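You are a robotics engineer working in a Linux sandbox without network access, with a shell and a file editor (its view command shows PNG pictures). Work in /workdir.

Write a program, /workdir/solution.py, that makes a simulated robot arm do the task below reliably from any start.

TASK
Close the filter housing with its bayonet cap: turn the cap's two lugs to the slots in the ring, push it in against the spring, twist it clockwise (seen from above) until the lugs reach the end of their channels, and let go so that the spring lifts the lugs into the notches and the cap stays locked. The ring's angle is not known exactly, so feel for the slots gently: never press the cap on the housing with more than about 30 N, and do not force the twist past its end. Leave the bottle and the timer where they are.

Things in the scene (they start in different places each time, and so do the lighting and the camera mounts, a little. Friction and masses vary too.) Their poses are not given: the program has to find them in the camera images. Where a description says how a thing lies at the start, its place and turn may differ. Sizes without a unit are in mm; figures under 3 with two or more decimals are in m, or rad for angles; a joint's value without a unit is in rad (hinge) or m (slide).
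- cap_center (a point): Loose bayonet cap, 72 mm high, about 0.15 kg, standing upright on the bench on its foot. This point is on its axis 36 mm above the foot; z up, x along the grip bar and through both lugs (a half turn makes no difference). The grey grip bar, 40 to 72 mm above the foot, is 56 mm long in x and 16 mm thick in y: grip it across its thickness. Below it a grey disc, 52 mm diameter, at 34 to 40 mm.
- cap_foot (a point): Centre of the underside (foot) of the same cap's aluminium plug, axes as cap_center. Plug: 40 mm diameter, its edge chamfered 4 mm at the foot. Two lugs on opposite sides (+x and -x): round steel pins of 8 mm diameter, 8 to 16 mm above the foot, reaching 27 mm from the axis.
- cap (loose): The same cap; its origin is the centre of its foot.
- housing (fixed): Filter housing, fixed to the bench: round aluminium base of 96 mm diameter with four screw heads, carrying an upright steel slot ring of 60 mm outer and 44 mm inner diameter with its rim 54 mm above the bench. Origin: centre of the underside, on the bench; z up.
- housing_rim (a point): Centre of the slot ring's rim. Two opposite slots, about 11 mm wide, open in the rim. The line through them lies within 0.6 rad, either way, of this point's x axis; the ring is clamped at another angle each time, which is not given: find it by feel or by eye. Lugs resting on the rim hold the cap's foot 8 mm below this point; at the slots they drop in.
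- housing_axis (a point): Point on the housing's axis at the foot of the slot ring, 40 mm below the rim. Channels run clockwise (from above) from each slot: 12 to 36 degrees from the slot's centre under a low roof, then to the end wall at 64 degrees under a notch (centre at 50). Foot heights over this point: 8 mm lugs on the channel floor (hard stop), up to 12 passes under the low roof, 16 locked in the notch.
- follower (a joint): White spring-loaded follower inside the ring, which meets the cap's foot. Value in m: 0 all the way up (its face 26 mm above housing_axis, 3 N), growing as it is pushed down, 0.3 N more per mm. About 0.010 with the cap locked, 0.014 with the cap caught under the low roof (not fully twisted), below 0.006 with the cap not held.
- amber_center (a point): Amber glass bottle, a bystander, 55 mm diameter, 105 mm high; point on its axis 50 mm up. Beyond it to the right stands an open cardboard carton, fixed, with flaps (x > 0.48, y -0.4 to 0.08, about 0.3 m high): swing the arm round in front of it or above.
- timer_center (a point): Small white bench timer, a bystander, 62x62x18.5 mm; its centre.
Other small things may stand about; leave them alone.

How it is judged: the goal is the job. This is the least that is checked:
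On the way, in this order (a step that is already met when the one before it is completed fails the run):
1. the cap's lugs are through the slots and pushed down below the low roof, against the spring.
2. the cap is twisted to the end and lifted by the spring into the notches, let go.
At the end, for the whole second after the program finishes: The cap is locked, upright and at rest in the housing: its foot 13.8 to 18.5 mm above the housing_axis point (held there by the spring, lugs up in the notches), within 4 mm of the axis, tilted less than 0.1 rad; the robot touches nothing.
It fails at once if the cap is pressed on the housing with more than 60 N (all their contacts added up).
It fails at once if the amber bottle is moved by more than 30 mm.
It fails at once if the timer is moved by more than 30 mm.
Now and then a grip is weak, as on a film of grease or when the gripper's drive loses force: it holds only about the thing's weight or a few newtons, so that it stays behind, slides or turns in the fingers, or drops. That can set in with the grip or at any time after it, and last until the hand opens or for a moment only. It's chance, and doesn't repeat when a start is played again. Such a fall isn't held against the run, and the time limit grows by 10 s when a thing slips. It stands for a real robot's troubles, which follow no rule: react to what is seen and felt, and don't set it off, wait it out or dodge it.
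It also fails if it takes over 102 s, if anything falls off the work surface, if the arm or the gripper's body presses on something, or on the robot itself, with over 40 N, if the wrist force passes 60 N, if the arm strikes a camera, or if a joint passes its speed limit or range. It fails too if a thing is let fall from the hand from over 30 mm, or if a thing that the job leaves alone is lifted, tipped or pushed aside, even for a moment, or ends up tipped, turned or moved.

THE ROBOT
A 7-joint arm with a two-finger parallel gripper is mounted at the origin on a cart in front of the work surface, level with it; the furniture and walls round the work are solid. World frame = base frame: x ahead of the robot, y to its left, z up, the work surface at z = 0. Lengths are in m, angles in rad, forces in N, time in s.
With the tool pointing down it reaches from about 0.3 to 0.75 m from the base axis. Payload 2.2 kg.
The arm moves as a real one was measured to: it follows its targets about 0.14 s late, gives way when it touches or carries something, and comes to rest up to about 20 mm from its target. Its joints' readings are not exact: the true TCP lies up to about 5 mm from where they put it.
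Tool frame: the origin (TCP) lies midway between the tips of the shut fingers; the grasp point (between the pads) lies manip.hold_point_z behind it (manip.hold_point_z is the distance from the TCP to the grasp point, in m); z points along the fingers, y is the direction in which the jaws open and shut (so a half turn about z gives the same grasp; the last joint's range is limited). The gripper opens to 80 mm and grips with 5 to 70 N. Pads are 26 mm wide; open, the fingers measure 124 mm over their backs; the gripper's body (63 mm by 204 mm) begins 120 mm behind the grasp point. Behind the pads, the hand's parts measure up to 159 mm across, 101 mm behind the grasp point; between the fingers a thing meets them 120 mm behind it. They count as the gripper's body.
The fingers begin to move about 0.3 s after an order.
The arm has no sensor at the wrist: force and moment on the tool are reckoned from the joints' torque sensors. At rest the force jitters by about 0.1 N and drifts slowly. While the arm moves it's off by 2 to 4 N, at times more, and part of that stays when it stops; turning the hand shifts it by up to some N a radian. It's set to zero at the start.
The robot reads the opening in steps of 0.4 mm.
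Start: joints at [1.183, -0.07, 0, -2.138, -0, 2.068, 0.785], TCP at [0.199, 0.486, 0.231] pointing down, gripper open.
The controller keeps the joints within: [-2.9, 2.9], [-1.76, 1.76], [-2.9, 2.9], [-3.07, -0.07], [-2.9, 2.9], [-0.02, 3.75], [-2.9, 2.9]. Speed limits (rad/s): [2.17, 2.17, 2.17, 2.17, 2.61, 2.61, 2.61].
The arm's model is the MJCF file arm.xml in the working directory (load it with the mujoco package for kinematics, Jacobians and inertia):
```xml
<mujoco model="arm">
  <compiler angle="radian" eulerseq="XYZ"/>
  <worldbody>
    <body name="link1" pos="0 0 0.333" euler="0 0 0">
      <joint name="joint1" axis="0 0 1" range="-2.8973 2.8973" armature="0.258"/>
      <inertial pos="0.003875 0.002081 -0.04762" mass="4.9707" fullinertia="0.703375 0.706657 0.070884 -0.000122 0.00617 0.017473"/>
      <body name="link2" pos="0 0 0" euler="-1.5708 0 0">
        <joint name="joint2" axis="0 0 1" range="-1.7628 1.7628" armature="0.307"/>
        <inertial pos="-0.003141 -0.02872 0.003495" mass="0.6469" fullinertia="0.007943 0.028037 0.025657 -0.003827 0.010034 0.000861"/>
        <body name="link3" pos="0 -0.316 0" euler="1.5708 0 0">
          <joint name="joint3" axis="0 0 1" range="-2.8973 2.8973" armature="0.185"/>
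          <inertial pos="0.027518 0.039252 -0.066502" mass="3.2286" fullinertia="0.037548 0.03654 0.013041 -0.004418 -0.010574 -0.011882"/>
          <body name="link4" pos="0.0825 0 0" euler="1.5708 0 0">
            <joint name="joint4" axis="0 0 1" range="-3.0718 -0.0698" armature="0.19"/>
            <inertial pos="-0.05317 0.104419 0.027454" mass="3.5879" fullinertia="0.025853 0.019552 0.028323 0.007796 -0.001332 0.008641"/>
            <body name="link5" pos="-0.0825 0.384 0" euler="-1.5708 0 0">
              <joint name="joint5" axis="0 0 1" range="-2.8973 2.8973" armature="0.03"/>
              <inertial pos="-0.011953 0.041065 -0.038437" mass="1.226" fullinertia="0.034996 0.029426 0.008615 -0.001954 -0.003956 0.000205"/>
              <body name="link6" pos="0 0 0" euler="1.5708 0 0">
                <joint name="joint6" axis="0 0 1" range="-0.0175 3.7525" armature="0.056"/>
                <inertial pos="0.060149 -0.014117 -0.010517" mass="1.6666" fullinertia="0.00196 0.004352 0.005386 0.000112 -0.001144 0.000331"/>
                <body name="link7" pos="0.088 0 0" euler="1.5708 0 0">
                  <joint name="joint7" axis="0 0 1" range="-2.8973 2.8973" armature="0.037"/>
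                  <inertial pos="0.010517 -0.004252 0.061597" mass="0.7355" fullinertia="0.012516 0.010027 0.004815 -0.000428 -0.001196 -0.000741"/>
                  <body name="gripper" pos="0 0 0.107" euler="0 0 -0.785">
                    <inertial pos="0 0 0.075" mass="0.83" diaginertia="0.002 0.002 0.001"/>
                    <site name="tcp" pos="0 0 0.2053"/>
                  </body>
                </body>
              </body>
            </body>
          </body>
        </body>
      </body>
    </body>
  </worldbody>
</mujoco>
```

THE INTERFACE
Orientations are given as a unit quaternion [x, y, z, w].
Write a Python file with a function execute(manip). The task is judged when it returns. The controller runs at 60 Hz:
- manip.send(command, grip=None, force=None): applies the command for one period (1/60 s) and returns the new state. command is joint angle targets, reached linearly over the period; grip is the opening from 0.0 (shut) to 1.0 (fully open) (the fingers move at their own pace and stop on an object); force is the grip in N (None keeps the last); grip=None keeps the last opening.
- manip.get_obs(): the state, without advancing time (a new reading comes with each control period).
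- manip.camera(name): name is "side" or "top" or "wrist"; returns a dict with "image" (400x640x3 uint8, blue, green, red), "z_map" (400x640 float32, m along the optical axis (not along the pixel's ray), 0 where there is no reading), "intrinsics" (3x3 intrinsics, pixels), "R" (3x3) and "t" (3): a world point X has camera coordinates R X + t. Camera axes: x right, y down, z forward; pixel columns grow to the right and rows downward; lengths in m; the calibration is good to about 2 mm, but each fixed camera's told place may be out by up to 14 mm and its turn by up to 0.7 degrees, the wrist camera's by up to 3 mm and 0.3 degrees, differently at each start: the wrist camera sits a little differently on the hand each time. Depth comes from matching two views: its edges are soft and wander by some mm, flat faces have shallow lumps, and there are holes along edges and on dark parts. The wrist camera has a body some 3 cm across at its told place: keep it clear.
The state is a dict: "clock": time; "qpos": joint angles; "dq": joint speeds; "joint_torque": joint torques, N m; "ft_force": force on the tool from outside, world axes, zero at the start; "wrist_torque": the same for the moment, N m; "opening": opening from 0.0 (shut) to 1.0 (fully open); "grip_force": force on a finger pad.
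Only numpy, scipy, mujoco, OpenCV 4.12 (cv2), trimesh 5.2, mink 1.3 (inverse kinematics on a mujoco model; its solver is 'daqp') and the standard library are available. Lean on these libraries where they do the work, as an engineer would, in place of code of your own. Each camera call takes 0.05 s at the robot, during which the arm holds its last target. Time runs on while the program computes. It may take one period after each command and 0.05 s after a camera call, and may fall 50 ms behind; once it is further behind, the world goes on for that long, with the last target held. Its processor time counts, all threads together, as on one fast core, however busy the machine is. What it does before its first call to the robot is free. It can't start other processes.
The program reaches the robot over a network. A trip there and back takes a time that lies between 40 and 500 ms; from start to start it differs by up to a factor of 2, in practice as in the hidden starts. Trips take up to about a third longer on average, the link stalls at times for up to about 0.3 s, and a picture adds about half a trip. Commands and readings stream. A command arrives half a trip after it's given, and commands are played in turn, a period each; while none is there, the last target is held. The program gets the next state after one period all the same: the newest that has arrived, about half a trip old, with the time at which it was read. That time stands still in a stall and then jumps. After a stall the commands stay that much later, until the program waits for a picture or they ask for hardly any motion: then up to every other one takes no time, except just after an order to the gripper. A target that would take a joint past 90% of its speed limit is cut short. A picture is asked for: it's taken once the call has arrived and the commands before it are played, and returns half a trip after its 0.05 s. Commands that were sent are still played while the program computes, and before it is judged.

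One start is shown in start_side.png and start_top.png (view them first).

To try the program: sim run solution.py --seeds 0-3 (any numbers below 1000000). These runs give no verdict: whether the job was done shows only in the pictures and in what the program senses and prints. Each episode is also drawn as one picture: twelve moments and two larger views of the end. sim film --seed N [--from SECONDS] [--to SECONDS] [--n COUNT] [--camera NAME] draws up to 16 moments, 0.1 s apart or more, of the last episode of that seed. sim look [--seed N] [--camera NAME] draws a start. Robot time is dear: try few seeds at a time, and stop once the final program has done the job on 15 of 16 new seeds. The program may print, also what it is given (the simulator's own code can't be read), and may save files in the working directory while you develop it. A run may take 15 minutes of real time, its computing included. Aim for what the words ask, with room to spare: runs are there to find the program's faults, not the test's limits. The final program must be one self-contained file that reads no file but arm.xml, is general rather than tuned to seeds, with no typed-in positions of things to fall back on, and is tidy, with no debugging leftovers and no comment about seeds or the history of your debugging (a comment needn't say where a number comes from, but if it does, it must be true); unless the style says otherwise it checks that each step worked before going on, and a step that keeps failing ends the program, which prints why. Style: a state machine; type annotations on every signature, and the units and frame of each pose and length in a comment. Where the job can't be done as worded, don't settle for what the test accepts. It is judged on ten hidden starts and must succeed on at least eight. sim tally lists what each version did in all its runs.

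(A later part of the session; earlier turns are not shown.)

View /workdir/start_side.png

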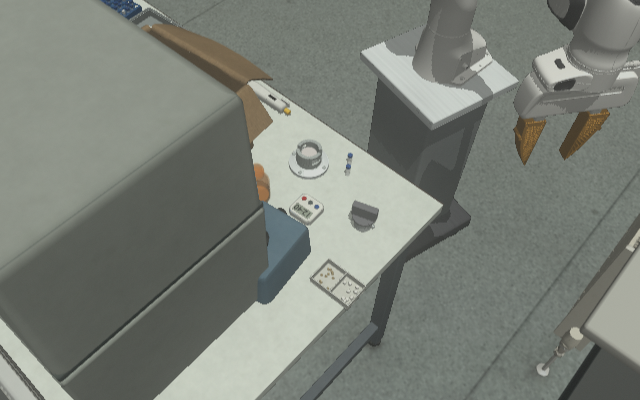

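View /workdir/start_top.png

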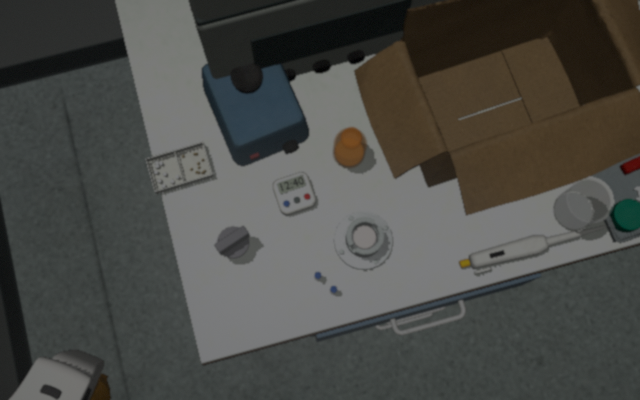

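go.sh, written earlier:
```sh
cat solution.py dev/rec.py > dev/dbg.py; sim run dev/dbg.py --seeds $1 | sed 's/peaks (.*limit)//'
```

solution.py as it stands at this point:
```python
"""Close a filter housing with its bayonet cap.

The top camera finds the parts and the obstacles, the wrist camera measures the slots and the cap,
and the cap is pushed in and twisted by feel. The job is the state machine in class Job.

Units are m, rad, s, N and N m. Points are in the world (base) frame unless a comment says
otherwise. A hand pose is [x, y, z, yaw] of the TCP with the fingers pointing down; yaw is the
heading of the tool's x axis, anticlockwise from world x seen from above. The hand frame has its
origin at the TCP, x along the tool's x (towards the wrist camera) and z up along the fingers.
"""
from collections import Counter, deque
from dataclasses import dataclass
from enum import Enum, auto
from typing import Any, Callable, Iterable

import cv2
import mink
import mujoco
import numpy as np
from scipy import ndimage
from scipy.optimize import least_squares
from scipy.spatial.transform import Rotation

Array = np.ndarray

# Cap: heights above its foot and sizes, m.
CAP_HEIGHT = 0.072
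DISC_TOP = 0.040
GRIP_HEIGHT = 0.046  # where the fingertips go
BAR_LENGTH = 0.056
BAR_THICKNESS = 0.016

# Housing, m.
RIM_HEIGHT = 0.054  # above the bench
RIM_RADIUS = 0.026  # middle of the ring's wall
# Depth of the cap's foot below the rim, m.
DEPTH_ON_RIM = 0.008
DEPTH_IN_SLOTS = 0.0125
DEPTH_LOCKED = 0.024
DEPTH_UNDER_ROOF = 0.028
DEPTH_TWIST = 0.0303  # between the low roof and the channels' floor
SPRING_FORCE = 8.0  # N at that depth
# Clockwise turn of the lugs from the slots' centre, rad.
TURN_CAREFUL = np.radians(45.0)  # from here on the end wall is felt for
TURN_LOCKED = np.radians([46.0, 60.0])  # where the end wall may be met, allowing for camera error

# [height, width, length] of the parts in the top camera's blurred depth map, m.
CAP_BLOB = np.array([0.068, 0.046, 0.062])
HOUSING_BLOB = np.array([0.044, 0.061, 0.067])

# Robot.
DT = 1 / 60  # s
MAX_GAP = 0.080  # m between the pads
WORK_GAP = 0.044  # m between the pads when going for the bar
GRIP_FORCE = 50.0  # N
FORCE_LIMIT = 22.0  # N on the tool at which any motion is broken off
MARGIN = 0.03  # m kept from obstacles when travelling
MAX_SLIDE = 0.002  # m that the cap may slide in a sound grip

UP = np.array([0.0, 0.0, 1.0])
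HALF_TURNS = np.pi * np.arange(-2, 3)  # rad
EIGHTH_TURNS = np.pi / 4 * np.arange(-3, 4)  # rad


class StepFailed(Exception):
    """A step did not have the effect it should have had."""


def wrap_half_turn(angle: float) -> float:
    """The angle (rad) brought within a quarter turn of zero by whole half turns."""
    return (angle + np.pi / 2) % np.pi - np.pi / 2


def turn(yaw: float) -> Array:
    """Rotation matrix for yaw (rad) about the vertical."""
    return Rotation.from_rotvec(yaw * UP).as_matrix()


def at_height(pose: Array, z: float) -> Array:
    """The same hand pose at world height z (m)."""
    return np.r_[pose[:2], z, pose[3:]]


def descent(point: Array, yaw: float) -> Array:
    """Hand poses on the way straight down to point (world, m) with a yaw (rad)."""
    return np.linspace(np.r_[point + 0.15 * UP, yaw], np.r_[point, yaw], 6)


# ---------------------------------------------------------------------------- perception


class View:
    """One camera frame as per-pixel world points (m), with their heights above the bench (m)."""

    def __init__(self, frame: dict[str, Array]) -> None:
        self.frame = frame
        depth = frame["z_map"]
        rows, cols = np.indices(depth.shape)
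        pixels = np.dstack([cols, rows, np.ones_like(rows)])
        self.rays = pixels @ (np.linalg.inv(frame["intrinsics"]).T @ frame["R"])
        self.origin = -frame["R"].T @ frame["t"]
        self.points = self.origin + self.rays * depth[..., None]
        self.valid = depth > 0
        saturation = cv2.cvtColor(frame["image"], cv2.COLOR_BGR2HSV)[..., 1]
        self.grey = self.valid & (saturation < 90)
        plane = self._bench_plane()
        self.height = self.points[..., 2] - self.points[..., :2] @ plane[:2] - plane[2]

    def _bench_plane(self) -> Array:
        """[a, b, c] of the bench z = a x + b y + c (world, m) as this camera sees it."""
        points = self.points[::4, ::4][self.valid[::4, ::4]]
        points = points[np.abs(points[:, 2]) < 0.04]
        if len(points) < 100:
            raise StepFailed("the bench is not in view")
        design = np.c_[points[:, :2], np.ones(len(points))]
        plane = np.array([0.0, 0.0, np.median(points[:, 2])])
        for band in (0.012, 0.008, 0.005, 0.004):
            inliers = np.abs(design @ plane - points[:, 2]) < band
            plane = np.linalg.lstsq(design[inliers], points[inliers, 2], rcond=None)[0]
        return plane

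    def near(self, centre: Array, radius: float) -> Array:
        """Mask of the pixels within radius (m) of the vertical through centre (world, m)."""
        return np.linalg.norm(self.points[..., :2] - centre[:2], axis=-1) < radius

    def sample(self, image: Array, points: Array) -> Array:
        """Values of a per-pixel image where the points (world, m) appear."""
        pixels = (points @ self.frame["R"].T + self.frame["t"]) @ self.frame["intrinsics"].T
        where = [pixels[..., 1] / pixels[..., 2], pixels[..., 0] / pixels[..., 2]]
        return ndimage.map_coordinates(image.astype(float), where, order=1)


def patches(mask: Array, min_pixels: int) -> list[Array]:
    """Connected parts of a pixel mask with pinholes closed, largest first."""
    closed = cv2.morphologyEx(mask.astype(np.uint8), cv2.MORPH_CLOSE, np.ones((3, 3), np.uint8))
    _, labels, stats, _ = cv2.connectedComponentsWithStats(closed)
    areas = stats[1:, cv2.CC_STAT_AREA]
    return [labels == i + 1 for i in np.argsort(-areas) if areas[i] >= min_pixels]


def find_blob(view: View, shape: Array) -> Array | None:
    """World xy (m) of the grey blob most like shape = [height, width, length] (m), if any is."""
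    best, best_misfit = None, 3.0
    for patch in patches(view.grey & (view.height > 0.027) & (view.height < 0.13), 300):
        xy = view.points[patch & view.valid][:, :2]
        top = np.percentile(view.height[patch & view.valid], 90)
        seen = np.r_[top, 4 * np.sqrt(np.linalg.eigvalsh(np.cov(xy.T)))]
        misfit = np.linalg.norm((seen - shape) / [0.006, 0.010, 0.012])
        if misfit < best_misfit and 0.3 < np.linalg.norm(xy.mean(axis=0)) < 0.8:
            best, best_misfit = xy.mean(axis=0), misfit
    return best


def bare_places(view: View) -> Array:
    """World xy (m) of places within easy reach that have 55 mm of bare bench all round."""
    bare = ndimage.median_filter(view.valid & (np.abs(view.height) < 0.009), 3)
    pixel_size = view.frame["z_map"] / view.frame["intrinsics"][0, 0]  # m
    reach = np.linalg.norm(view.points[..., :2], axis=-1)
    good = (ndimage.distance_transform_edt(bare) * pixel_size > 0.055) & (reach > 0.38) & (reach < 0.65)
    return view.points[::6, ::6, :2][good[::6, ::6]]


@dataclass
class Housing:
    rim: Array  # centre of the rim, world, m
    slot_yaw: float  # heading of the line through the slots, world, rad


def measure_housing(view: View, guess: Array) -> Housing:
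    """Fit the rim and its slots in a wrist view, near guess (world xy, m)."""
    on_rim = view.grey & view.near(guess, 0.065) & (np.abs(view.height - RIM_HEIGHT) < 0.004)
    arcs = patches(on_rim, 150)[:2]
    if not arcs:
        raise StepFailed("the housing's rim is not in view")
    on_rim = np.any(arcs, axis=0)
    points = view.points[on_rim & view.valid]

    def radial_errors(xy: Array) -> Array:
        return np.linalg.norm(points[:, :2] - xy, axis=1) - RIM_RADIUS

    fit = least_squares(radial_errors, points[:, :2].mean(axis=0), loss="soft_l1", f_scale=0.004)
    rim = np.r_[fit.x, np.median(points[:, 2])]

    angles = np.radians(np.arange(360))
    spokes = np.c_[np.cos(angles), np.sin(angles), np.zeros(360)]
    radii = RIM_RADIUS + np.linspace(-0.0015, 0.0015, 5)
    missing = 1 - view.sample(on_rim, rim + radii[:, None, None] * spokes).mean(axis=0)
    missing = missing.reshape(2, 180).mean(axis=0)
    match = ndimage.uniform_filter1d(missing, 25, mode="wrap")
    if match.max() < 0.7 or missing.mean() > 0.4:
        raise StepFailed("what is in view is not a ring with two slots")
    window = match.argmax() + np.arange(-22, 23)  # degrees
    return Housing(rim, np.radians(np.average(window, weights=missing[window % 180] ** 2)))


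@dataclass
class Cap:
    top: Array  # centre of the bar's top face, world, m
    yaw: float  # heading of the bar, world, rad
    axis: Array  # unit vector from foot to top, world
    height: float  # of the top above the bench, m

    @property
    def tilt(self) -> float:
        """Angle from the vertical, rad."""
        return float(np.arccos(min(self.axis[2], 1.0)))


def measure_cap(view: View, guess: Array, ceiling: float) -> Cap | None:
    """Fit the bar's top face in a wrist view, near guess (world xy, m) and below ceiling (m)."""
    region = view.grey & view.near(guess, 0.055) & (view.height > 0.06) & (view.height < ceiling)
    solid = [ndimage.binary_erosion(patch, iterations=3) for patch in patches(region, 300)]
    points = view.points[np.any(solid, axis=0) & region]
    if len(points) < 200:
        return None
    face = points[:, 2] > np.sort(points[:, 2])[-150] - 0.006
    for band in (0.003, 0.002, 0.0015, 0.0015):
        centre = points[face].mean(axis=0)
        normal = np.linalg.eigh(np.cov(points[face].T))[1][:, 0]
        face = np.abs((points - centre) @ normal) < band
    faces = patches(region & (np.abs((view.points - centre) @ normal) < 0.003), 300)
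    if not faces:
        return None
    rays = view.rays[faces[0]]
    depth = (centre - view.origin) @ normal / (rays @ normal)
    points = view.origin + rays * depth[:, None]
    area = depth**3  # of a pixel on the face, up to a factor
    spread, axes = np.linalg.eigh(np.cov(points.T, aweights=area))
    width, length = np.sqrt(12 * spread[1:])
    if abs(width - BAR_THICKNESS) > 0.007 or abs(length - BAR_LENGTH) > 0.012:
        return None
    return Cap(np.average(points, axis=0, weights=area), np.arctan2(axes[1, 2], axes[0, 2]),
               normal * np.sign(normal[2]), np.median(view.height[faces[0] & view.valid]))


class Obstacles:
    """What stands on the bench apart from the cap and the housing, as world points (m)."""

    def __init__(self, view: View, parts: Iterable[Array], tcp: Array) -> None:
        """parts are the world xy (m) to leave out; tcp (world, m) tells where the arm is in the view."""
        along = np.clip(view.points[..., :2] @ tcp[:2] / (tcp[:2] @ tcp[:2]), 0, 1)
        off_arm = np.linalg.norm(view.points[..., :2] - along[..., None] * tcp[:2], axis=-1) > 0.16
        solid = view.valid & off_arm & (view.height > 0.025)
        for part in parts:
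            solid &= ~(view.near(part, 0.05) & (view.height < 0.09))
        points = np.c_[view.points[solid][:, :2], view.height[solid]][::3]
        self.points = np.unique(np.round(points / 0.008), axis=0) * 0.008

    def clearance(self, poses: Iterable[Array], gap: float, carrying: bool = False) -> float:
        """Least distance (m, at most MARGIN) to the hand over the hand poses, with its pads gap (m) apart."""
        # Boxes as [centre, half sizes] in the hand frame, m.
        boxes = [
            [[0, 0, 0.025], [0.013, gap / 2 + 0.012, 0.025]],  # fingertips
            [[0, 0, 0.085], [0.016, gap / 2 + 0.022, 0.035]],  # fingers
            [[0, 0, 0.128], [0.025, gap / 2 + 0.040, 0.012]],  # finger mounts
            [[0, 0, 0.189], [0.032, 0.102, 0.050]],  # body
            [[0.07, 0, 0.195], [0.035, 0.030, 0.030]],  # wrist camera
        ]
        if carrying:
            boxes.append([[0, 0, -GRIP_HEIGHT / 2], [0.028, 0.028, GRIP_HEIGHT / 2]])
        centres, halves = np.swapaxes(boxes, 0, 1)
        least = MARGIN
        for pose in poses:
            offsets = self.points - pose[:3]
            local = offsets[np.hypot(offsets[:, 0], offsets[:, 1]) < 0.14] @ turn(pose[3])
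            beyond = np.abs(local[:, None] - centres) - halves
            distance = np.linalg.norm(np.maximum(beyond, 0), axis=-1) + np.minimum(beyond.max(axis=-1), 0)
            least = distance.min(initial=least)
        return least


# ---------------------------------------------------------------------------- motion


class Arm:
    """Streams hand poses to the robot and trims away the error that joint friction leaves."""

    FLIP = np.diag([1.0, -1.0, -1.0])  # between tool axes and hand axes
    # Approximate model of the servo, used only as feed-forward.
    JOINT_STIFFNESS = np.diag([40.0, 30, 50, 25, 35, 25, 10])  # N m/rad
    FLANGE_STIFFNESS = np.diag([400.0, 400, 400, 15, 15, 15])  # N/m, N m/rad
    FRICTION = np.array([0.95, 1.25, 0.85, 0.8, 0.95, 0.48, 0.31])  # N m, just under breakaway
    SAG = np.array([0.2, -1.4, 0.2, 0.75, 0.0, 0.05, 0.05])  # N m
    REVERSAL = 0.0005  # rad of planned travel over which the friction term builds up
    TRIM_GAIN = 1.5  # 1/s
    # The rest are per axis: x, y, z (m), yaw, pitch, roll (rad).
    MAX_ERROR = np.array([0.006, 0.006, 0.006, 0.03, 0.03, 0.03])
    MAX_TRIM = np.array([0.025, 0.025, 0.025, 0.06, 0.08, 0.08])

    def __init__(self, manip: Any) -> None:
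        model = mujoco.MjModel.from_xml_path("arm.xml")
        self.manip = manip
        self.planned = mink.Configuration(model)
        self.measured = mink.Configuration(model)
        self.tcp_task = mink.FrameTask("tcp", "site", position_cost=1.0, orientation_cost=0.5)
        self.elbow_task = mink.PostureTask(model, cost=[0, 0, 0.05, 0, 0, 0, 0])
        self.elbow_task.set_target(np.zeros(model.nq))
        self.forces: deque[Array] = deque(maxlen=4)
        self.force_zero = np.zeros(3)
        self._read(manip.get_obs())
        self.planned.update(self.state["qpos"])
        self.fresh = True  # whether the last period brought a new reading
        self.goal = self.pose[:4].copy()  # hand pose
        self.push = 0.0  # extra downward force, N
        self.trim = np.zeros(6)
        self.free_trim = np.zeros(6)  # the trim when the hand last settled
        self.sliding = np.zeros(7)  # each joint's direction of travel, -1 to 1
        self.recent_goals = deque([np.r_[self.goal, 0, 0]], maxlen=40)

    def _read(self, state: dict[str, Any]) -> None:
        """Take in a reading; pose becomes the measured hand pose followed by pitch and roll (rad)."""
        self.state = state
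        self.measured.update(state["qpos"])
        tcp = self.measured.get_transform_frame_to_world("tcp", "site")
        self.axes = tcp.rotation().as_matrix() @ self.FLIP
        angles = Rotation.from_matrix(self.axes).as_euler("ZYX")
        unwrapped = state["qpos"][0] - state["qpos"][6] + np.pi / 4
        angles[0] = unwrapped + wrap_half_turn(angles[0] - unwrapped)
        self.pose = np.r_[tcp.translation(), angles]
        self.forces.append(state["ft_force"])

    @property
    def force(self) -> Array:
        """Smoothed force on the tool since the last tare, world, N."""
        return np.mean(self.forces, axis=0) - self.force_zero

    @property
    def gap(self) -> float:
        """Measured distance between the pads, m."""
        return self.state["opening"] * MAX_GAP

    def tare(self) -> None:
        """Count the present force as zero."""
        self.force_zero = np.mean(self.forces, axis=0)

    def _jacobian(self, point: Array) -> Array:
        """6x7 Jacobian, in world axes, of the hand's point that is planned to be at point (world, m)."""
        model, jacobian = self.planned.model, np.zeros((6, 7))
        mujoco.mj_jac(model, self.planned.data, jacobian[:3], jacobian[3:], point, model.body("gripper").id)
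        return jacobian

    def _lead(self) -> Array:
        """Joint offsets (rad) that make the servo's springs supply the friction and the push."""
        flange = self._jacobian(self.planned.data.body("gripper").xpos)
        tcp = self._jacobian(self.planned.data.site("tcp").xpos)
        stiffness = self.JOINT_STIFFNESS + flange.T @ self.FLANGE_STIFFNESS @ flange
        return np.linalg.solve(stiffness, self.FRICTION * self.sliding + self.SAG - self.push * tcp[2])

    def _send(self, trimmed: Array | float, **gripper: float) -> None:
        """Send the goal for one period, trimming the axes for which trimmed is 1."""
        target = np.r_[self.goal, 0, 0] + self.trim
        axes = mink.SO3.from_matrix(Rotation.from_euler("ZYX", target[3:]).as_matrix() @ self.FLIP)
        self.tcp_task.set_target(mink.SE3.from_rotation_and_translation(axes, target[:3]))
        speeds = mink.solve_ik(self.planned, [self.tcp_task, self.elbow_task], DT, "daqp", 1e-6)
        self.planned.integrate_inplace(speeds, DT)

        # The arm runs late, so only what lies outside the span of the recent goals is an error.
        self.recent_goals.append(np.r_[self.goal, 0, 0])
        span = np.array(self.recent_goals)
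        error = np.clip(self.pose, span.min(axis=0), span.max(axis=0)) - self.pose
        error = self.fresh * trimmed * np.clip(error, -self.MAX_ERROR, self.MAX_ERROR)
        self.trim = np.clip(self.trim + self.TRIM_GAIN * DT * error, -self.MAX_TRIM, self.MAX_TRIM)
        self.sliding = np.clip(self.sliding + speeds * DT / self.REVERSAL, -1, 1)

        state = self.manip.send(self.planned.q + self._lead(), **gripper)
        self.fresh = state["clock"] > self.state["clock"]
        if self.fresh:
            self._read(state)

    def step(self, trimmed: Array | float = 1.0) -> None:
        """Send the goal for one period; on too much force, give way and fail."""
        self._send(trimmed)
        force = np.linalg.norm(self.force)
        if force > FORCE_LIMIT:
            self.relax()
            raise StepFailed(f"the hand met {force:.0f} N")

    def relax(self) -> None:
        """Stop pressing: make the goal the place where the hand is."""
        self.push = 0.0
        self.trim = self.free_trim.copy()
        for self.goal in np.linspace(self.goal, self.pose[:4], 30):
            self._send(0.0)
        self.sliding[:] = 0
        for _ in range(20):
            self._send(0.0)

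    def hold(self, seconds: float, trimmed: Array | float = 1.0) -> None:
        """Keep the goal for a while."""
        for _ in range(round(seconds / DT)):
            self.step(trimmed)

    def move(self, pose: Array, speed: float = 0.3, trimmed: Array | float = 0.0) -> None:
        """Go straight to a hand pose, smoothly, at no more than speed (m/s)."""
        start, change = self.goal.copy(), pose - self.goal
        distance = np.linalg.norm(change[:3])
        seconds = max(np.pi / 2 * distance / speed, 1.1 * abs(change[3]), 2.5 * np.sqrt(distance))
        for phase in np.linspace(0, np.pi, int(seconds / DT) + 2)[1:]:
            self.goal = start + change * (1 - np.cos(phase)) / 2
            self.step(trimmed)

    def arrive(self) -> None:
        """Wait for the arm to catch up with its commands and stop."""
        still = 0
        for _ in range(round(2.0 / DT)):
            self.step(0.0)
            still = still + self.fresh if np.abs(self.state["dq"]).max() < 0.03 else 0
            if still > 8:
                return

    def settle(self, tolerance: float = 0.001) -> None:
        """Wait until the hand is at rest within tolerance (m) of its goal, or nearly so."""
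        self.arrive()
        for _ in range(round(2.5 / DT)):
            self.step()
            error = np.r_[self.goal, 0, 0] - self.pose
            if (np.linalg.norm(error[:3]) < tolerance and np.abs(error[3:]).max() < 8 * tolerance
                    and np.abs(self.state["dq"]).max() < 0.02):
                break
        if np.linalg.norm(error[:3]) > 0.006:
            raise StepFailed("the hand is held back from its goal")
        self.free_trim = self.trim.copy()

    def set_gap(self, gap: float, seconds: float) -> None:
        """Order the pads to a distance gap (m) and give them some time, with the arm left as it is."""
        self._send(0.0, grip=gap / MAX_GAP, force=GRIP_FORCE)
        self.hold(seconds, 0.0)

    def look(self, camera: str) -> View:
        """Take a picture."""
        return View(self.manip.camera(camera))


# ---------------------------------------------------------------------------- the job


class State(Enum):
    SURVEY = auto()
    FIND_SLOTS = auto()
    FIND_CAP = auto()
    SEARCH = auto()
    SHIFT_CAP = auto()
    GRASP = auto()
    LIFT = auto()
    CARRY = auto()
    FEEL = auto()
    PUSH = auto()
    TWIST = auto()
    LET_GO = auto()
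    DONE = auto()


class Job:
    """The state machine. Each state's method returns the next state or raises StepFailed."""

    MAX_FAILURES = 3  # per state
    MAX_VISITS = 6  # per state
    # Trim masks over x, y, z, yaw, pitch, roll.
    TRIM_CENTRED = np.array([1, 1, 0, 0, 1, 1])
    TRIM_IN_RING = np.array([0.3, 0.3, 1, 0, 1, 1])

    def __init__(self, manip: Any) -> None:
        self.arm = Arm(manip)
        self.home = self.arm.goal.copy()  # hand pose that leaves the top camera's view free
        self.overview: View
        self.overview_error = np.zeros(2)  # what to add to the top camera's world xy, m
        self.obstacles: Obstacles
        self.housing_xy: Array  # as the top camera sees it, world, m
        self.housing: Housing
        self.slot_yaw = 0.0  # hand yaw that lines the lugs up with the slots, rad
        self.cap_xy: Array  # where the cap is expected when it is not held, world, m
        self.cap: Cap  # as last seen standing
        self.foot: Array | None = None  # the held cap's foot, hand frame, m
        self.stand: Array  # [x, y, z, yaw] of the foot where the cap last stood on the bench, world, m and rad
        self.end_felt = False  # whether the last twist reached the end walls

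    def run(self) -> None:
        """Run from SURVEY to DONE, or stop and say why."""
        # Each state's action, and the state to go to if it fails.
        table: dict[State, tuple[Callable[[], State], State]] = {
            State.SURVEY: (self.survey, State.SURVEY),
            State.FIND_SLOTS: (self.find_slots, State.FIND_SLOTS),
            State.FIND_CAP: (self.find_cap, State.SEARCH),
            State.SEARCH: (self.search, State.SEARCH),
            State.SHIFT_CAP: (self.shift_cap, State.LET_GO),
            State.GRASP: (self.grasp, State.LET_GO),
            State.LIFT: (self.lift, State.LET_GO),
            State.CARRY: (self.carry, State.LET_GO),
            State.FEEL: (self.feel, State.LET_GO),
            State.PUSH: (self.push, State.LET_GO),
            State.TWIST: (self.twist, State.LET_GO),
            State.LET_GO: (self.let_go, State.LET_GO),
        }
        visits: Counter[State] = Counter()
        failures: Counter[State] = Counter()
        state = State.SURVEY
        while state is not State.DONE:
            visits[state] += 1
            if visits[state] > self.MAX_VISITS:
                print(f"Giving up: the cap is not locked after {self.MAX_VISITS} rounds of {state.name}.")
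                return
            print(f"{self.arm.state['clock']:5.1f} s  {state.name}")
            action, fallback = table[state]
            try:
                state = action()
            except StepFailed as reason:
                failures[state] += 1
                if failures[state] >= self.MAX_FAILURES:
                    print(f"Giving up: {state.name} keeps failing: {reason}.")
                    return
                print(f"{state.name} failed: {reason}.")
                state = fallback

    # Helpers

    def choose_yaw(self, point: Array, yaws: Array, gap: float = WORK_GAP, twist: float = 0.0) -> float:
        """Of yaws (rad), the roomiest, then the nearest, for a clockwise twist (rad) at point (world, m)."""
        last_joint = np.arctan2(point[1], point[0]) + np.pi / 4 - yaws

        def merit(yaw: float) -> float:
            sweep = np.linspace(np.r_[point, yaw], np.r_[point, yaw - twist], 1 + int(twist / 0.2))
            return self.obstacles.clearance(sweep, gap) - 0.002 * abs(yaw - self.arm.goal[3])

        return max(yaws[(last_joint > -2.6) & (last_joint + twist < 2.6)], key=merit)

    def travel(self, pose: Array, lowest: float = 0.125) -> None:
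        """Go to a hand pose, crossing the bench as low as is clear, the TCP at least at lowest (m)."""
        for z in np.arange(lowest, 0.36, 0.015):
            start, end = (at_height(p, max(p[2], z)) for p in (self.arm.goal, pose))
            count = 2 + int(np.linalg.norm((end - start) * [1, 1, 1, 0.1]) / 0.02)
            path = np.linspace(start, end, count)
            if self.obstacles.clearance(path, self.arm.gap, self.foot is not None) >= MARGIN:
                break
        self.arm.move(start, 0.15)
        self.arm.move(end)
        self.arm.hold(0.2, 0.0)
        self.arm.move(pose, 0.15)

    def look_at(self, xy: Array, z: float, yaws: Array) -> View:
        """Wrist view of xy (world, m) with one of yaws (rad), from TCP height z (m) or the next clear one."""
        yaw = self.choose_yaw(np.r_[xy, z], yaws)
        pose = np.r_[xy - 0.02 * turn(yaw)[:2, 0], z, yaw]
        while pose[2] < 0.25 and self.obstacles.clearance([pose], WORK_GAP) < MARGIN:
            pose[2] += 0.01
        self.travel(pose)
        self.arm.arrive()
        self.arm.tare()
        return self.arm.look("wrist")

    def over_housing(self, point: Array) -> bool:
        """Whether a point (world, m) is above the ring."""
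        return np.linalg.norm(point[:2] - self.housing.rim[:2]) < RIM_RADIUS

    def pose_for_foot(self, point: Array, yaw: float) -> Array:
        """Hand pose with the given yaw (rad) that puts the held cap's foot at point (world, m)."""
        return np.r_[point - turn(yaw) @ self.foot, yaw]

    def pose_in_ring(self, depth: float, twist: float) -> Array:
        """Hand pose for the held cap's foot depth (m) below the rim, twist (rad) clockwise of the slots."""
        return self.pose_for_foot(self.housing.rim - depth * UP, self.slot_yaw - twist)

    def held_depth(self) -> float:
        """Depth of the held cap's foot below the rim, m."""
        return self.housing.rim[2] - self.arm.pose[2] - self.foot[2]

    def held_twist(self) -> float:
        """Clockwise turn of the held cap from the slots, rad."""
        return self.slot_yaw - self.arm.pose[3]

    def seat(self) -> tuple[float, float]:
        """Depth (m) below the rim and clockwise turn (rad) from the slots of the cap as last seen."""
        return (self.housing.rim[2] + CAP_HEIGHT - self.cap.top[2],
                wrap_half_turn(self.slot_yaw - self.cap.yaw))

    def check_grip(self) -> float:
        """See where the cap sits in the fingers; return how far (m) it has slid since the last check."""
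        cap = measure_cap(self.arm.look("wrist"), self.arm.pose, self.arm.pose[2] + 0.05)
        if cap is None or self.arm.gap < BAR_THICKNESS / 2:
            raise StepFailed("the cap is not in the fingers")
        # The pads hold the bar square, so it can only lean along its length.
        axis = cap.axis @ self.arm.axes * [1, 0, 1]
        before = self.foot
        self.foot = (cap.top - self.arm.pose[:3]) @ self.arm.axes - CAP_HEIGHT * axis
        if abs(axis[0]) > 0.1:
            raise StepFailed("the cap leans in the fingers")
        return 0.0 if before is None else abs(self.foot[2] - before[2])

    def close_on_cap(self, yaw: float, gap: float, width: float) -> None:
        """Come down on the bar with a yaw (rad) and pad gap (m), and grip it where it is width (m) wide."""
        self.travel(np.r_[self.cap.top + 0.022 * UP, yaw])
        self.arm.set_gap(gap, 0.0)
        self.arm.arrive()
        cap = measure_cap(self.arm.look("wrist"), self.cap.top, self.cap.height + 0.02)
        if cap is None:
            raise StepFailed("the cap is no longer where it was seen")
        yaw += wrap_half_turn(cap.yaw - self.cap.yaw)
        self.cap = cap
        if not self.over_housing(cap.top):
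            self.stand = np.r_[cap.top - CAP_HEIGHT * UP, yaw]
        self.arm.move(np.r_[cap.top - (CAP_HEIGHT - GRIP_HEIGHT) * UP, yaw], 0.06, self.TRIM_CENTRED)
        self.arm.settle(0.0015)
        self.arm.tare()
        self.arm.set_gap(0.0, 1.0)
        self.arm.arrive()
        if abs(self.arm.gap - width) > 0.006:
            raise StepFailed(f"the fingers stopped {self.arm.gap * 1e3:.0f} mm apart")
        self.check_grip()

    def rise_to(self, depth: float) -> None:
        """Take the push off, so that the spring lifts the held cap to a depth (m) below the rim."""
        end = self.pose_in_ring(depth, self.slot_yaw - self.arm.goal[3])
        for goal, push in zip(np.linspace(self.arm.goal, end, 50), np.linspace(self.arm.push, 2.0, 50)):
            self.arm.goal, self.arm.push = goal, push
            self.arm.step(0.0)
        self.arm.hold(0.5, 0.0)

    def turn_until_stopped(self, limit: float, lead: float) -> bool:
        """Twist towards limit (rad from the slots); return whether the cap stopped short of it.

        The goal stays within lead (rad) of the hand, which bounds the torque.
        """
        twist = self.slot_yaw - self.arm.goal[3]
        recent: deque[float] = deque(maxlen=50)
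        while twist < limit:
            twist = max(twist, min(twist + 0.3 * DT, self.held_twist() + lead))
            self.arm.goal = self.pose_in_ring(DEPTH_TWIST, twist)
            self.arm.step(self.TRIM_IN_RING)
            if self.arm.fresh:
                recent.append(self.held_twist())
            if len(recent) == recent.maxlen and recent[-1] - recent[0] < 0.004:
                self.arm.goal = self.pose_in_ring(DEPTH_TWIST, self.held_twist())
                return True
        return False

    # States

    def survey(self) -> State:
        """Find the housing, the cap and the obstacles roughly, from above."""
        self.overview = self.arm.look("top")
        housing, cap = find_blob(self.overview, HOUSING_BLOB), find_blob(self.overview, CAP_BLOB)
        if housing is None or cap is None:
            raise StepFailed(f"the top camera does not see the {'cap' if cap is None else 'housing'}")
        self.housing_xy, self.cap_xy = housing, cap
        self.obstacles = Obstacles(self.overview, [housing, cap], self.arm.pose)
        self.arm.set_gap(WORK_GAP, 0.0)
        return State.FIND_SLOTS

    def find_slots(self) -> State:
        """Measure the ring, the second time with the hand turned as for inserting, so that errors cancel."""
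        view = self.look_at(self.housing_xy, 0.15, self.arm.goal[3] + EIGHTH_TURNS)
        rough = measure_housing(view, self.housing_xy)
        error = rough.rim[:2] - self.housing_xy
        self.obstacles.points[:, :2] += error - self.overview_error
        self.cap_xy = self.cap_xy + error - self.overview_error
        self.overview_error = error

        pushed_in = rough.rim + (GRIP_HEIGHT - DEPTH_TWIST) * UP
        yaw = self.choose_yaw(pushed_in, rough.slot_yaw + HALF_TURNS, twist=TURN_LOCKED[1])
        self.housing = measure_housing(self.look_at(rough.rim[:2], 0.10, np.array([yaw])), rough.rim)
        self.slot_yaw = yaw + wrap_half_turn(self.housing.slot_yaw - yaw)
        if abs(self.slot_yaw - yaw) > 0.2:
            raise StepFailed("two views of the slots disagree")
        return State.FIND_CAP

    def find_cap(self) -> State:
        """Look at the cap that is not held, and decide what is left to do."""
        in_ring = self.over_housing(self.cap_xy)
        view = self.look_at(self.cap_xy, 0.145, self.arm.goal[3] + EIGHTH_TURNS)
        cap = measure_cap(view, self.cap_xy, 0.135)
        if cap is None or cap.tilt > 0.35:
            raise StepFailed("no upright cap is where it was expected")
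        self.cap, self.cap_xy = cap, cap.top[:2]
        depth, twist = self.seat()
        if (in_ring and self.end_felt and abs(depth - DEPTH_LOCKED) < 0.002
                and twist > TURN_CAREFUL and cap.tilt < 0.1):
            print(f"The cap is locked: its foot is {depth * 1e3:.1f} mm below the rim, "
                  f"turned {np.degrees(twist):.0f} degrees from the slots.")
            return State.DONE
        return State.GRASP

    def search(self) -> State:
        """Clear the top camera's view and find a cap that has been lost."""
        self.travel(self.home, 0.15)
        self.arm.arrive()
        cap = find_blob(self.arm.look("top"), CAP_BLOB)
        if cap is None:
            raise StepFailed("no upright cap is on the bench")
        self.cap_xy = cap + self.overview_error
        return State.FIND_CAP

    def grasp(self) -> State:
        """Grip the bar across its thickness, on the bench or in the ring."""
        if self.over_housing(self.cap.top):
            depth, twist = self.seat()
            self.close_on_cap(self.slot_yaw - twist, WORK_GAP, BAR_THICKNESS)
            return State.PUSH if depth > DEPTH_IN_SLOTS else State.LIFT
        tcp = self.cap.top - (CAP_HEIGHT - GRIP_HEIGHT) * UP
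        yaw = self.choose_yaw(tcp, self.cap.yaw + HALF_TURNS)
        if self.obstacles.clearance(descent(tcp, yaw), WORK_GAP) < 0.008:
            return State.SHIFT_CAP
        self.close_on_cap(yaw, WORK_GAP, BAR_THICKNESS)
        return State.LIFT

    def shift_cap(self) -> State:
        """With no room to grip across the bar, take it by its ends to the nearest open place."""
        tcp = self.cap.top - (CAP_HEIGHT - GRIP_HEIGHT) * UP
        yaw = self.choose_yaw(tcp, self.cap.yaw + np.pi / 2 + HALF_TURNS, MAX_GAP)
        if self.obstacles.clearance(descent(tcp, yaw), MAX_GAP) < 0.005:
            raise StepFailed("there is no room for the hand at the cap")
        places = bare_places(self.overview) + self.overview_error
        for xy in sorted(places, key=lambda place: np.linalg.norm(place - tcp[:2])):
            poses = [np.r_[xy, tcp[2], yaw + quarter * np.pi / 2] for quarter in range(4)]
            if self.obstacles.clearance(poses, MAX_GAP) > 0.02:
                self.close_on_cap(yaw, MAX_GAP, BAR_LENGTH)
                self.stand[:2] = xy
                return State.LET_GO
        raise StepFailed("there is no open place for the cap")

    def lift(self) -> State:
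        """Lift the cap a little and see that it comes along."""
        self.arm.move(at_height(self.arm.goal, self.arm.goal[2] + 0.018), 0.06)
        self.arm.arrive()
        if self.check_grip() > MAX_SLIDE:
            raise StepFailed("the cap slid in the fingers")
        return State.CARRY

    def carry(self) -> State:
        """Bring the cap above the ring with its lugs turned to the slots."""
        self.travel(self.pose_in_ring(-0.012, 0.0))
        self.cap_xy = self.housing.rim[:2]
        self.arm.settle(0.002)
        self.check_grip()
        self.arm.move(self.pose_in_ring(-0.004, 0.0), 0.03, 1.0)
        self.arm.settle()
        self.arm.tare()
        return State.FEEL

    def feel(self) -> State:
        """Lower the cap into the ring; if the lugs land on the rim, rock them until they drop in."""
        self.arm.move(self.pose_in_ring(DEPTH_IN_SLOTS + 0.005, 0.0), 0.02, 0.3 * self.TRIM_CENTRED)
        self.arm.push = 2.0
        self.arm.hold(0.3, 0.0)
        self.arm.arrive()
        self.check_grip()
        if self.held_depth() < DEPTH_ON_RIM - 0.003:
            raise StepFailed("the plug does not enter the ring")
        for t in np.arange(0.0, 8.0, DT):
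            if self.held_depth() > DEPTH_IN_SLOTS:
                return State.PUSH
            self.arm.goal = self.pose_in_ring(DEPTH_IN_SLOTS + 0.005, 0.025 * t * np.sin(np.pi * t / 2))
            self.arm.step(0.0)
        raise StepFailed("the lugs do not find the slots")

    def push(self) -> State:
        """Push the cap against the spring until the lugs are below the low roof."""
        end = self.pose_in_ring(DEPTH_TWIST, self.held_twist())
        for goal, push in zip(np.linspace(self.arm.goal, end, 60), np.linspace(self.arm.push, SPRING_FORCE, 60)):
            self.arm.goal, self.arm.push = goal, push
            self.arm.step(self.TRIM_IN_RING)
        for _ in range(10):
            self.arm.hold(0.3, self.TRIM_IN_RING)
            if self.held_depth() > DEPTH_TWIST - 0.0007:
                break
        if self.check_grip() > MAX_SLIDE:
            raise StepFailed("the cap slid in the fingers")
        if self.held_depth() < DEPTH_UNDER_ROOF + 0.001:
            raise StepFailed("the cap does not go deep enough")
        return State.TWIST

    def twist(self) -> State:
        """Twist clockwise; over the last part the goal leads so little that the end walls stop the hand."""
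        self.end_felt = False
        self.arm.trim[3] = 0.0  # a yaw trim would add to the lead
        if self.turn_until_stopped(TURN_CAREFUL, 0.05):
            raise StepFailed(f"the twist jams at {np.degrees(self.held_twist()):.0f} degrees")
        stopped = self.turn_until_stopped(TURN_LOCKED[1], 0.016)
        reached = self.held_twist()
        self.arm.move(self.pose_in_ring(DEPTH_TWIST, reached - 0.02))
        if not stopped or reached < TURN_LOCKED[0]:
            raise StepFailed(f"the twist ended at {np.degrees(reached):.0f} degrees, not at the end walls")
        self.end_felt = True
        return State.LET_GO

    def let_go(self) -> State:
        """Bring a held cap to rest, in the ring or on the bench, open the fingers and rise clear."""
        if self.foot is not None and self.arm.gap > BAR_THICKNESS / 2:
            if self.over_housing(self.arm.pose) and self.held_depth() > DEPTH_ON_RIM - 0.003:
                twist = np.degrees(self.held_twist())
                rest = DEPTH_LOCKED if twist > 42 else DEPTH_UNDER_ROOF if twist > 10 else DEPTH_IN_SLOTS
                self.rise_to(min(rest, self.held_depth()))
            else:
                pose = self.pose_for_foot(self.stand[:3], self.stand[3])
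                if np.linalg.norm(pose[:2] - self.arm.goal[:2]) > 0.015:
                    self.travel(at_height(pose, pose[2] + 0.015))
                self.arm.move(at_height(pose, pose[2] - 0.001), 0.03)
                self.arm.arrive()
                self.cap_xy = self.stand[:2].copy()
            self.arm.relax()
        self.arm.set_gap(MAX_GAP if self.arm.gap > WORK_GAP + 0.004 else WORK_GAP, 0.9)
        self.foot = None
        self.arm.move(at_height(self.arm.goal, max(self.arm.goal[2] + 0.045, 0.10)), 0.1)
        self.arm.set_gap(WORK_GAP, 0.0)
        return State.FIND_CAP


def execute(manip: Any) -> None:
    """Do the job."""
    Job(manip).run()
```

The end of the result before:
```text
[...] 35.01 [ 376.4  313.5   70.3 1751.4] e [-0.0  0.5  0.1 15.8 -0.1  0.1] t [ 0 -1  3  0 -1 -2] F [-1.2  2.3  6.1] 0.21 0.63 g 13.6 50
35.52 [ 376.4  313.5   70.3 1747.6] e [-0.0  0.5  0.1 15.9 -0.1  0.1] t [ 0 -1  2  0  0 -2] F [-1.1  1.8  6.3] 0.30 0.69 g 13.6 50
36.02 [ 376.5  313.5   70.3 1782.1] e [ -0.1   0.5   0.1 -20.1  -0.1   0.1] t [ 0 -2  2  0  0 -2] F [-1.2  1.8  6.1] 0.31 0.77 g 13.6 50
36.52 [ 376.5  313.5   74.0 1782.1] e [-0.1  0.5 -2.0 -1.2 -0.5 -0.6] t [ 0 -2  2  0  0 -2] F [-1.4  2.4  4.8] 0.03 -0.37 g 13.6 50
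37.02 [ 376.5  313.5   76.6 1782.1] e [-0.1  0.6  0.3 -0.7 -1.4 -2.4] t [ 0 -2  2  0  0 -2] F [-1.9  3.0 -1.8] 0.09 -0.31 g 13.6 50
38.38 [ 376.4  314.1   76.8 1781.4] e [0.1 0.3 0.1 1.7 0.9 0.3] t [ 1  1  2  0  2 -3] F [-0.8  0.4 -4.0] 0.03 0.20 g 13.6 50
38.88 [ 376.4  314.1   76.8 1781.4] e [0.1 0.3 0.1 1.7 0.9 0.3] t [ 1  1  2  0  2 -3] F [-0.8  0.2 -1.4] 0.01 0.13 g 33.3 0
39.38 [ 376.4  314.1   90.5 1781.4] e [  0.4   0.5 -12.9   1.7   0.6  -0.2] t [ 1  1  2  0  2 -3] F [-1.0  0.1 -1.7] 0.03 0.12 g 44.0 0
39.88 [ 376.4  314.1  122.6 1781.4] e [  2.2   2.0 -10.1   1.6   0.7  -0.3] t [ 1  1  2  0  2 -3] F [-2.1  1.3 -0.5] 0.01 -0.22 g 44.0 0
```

```bash
cd /workdir; python - <<'E'
exec(open('dev/ed.py').read())
rep('limit: float, lead: float','limit: float, max_lead: float')
rep('''        The goal stays within lead (rad) of the hand, which bounds the torque.
''','''        The goal leads the hand by GENTLE_LEAD, which bounds the torque, and by more, up to
        max_lead (rad), only while the cap turns freely.
''')
rep('''            twist = max(twist, min(''','''            lead = np.clip(GENTLE_LEAD + 0.35 * self.arm.state["dq"][6], GENTLE_LEAD, max_lead)
            twist = max(twist, min(''')
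rep('TURN_LOCKED[1], 0.016)','TURN_LOCKED[1], GENTLE_LEAD)')
rep('MAX_SLIDE = ','GENTLE_LEAD = 0.018  # rad of yaw between goal and hand that gives about 0.35 N m\nMAX_SLIDE = ')
rep('[0.3, 0.3, 1, 0, 1, 1]','[0, 0, 1, 0, 1, 1]')
rep('self.arm.push, 2.0, 50','self.arm.push, SPRING_FORCE / 2, 50')
save()
E
for s in 3 14 19 21 22 28 34; do sh dev/go.sh $s; done
```

```text
seed 3: ran (56.62 s, 0.08 s of it while the program computed)
  : {'wrist_N': 6.99, 'joint_speed': 0.59}
  printed:
      0.0 s  SURVEY
      0.1 s  FIND_SLOTS
      5.5 s  FIND_CAP
      8.1 s  GRASP
      8.1 s  SHIFT_CAP
          grip [ -5.2   0.2 -46. ] gap 53.3 F 50 [-0.4  0.  -0.5]
     13.3 s  LET_GO
     23.5 s  FIND_CAP
     24.8 s  GRASP
          grip [  0.9  -0.3 -46.4] gap 13.6 F 50 [-0.2 -0.3  0. ]
     30.8 s  LIFT
          grip [  0.9  -0.3 -46.4] gap 13.6 F 50 [-1.2 -0.9 -4. ]
     31.9 s  CARRY
          grip [  1.8  -0.8 -45.9] gap 13.6 F 50 [-2.4 -0.7 -2.9]
     37.3 s  FEEL
          grip [  1.1  -0.3 -46.5] gap 13.6 F 50 [-1.6  0.5  3.4]
     39.5 s  PUSH
          grip [  1.4  -0.3 -46.4] gap 13.6 F 50 [-2.3 -0.6  8.5]
     40.9 s  TWIST
          turn False 42.5 deg depth 30.3 clr 30 [-0.1  0.6  6.3]
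          turn True 54.3 deg depth 30.2 clr 30 [0.9 0.5 6. ]
     50.2 s  LET_GO
     54.0 s  FIND_CAP
    The cap is locked: its foot is 23.4 mm below the rim, turned 52 degrees from the slots.
    dev/r_191574.pkl
seed 3 drawn, picture: /workdir/pics/film_21_3.png
1 run
seed 14: ran (48.58 s, 0.07 s of it while the program computed)
  : {'wrist_N': 13.74, 'joint_speed': 0.55}
  printed:
      0.0 s  SURVEY
      0.2 s  FIND_SLOTS
      6.7 s  FIND_CAP
      8.7 s  GRASP
          grip [  1.3  -1.  -46.5] gap 13.6 F 50 [-0.3  0.1  0.1]
     14.8 s  LIFT
          grip [  1.2  -0.8 -46.6] gap 13.6 F 50 [-0.4  1.3 -4. ]
     16.0 s  CARRY
          grip [  1.5  -0.7 -45.7] gap 13.6 F 50 [ 0.8  0.4 -2.8]
     24.0 s  FEEL
          grip [  1.7  -0.9 -46.6] gap 13.6 F 50 [-1.1 -2.   2.8]
     26.2 s  PUSH
          grip [  1.5  -0.9 -46.5] gap 13.6 F 50 [ 0.8 -2.5  8.4]
     27.7 s  TWIST
          turn False 42.3 deg depth 30.6 clr -6 [ 0.3 -0.8  7.5]
          turn True 55.0 deg depth 29.8 clr -6 [ 1.2 -0.4  6.9]
     41.1 s  LET_GO
     44.9 s  FIND_CAP
    The cap is locked: its foot is 23.7 mm below the rim, turned 53 degrees from the slots.
    dev/r_218757.pkl
seed 14 drawn, picture: /workdir/pics/film_22_14.png
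1 run
seed 19: ran (41.71 s, 0.06 s of it while the program computed)
  : {'wrist_N': 6.26, 'joint_speed': 0.53}
  printed:
      0.0 s  SURVEY
      0.3 s  FIND_SLOTS
      6.4 s  FIND_CAP
      8.5 s  GRASP
          grip [  1.3   1.5 -46.9] gap 13.6 F 50 [-0.1  0.2  0.3]
     13.5 s  LIFT
          grip [  1.3   1.4 -46.9] gap 13.6 F 50 [-1.5 -0.9 -4.4]
     14.7 s  CARRY
          grip [  0.9   2.2 -46.6] gap 13.6 F 50 [-1.1 -0.1 -3.8]
     20.4 s  FEEL
          grip [  1.1   1.5 -46.9] gap 13.6 F 50 [ 1.  -1.8  2.5]
     22.5 s  PUSH
          grip [  1.    1.5 -47.2] gap 13.6 F 50 [ 0.5 -0.5  7.5]
     24.0 s  TWIST
          turn False 42.4 deg depth 30.3 clr 30 [1.9 0.6 6.8]
          turn True 54.1 deg depth 30.3 clr 30 [1.  0.2 6.5]
     35.2 s  LET_GO
     39.0 s  FIND_CAP
    The cap is locked: its foot is 23.3 mm below the rim, turned 54 degrees from the slots.
    dev/r_218136.pkl
seed 19 drawn, picture: /workdir/pics/film_23_19.png
1 run
seed 21: ran (42.08 s, 0.05 s of it while the program computed)
  : {'wrist_N': 7.54, 'joint_speed': 0.69}
  printed:
      0.0 s  SURVEY
      0.2 s  FIND_SLOTS
      6.3 s  FIND_CAP
      8.7 s  GRASP
          grip [  0.4  -0.4 -45.1] gap 13.6 F 50 [ 0.1 -0.1 -0. ]
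     14.4 s  LIFT
          grip [  0.3  -0.5 -45.1] gap 13.6 F 50 [ 0.7  0.5 -4.1]
     15.5 s  CARRY
          grip [  0.7  -1.  -45. ] gap 13.6 F 50 [ 0.9  0.8 -2.7]
     20.9 s  FEEL
          grip [  1.   -0.3 -45. ] gap 13.6 F 50 [ 0.3 -0.7  3.1]
     23.0 s  PUSH
          grip [  0.5  -0.2 -45.2] gap 13.6 F 50 [-0.2  1.7  7.4]
     24.5 s  TWIST
          turn False 42.5 deg depth 30.2 clr 7 [ 1.1 -1.8  7.4]
          turn True 55.0 deg depth 30.4 clr 7 [-1.8 -0.   8.8]
     35.4 s  LET_GO
     39.2 s  FIND_CAP
    The cap is locked: its foot is 23.5 mm below the rim, turned 53 degrees from the slots.
    dev/r_203550.pkl
seed 21 drawn, picture: /workdir/pics/film_24_21.png
1 run
seed 22: ran (40.88 s, 0.08 s of it while the program computed)
  : {'wrist_N': 6.12, 'joint_speed': 0.55}
  printed:
      0.0 s  SURVEY
      0.2 s  FIND_SLOTS
      5.8 s  FIND_CAP
      8.0 s  GRASP
          grip [  2.1  -0.6 -46.7] gap 13.6 F 50 [-0.   0.3 -0.8]
     13.2 s  LIFT
          grip [  2.1  -0.7 -46.8] gap 13.6 F 50 [ 1.   0.4 -4.2]
     14.4 s  CARRY
          grip [  2.   -0.7 -46.5] gap 13.6 F 50 [ 0.3  0.9 -4.4]
     20.2 s  FEEL
          grip [  1.9  -0.5 -46.8] gap 13.6 F 50 [2.  0.8 3. ]
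     22.3 s  PUSH
          grip [  1.7  -0.7 -46.8] gap 13.6 F 50 [1.5 1.8 8.5]
     23.8 s  TWIST
          turn False 42.3 deg depth 30.2 clr 30 [1.7 1.3 8. ]
          turn True 55.0 deg depth 30.2 clr 30 [1.6 1.3 7.8]
     34.4 s  LET_GO
     38.2 s  FIND_CAP
    The cap is locked: its foot is 23.5 mm below the rim, turned 54 degrees from the slots.
    dev/r_193168.pkl
seed 22 drawn, picture: /workdir/pics/film_25_22.png
1 run
seed 28: ran (42.19 s, 0.07 s of it while the program computed)
  : {'wrist_N': 6.62, 'joint_speed': 0.59}
  printed:
      0.0 s  SURVEY
      0.2 s  FIND_SLOTS
      5.2 s  FIND_CAP
      6.9 s  GRASP
          grip [  0.    1.  -45.9] gap 13.6 F 50 [-0.5 -0.5 -0.1]
     13.0 s  LIFT
          grip [  0.3   1.1 -45.9] gap 13.6 F 50 [ 0.4  0.4 -3.4]
     14.2 s  CARRY
          grip [  0.5   1.4 -45.2] gap 13.6 F 50 [ 2.  -2.3 -2.2]
     19.5 s  FEEL
          grip [  0.2   1.1 -45.9] gap 13.6 F 50 [ 0.5 -0.6  3.1]
     21.7 s  PUSH
          grip [  0.4   1.1 -46.1] gap 13.6 F 50 [ 1.8 -1.4  8.7]
     23.2 s  TWIST
          turn False 42.4 deg depth 30.2 clr -0 [1.2 0.2 6.8]
          turn True 53.8 deg depth 30.4 clr -0 [ 1.  -1.4  6.1]
     34.6 s  LET_GO
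     38.5 s  FIND_CAP
    The cap is locked: its foot is 23.7 mm below the rim, turned 52 degrees from the slots.
    dev/r_241424.pkl
seed 28 drawn, picture: /workdir/pics/film_26_28.png
1 run
seed 34: ran (56.22 s, 0.07 s of it while the program computed)
  : {'wrist_N': 6.79, 'joint_speed': 0.52}
  printed:
      0.0 s  SURVEY
      0.2 s  FIND_SLOTS
      5.8 s  FIND_CAP
      8.2 s  GRASP
      8.2 s  SHIFT_CAP
          grip [ -4.3   1.6 -46.2] gap 53.3 F 50 [-0.5  0.  -0.1]
     13.1 s  LET_GO
     21.4 s  FIND_CAP
     22.7 s  GRASP
          grip [  0.9   1.  -46. ] gap 13.6 F 50 [-0.6  0.2  1.1]
     28.9 s  LIFT
          grip [  0.7   1.  -46. ] gap 13.6 F 50 [-0.4 -0.3 -2.6]
     30.1 s  CARRY
          grip [  1.4   0.2 -45. ] gap 13.6 F 50 [-1.  -2.  -0.9]
     35.1 s  FEEL
          grip [  0.9   0.9 -46.4] gap 13.6 F 50 [0.6 0.  2.9]
     37.2 s  PUSH
          grip [  1.    0.9 -46.1] gap 13.6 F 50 [ 0.3 -0.5  7.4]
     38.8 s  TWIST
          turn False 42.4 deg depth 30.3 clr 30 [0.2 0.5 6.3]
          turn True 53.6 deg depth 30.3 clr 30 [ 1.1 -0.1  6.9]
     49.6 s  LET_GO
     53.4 s  FIND_CAP
    The cap is locked: its foot is 23.4 mm below the rim, turned 53 degrees from the slots.
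    dev/r_206197.pkl
seed 34 drawn, picture: /workdir/pics/film_27_34.png
1 run
```

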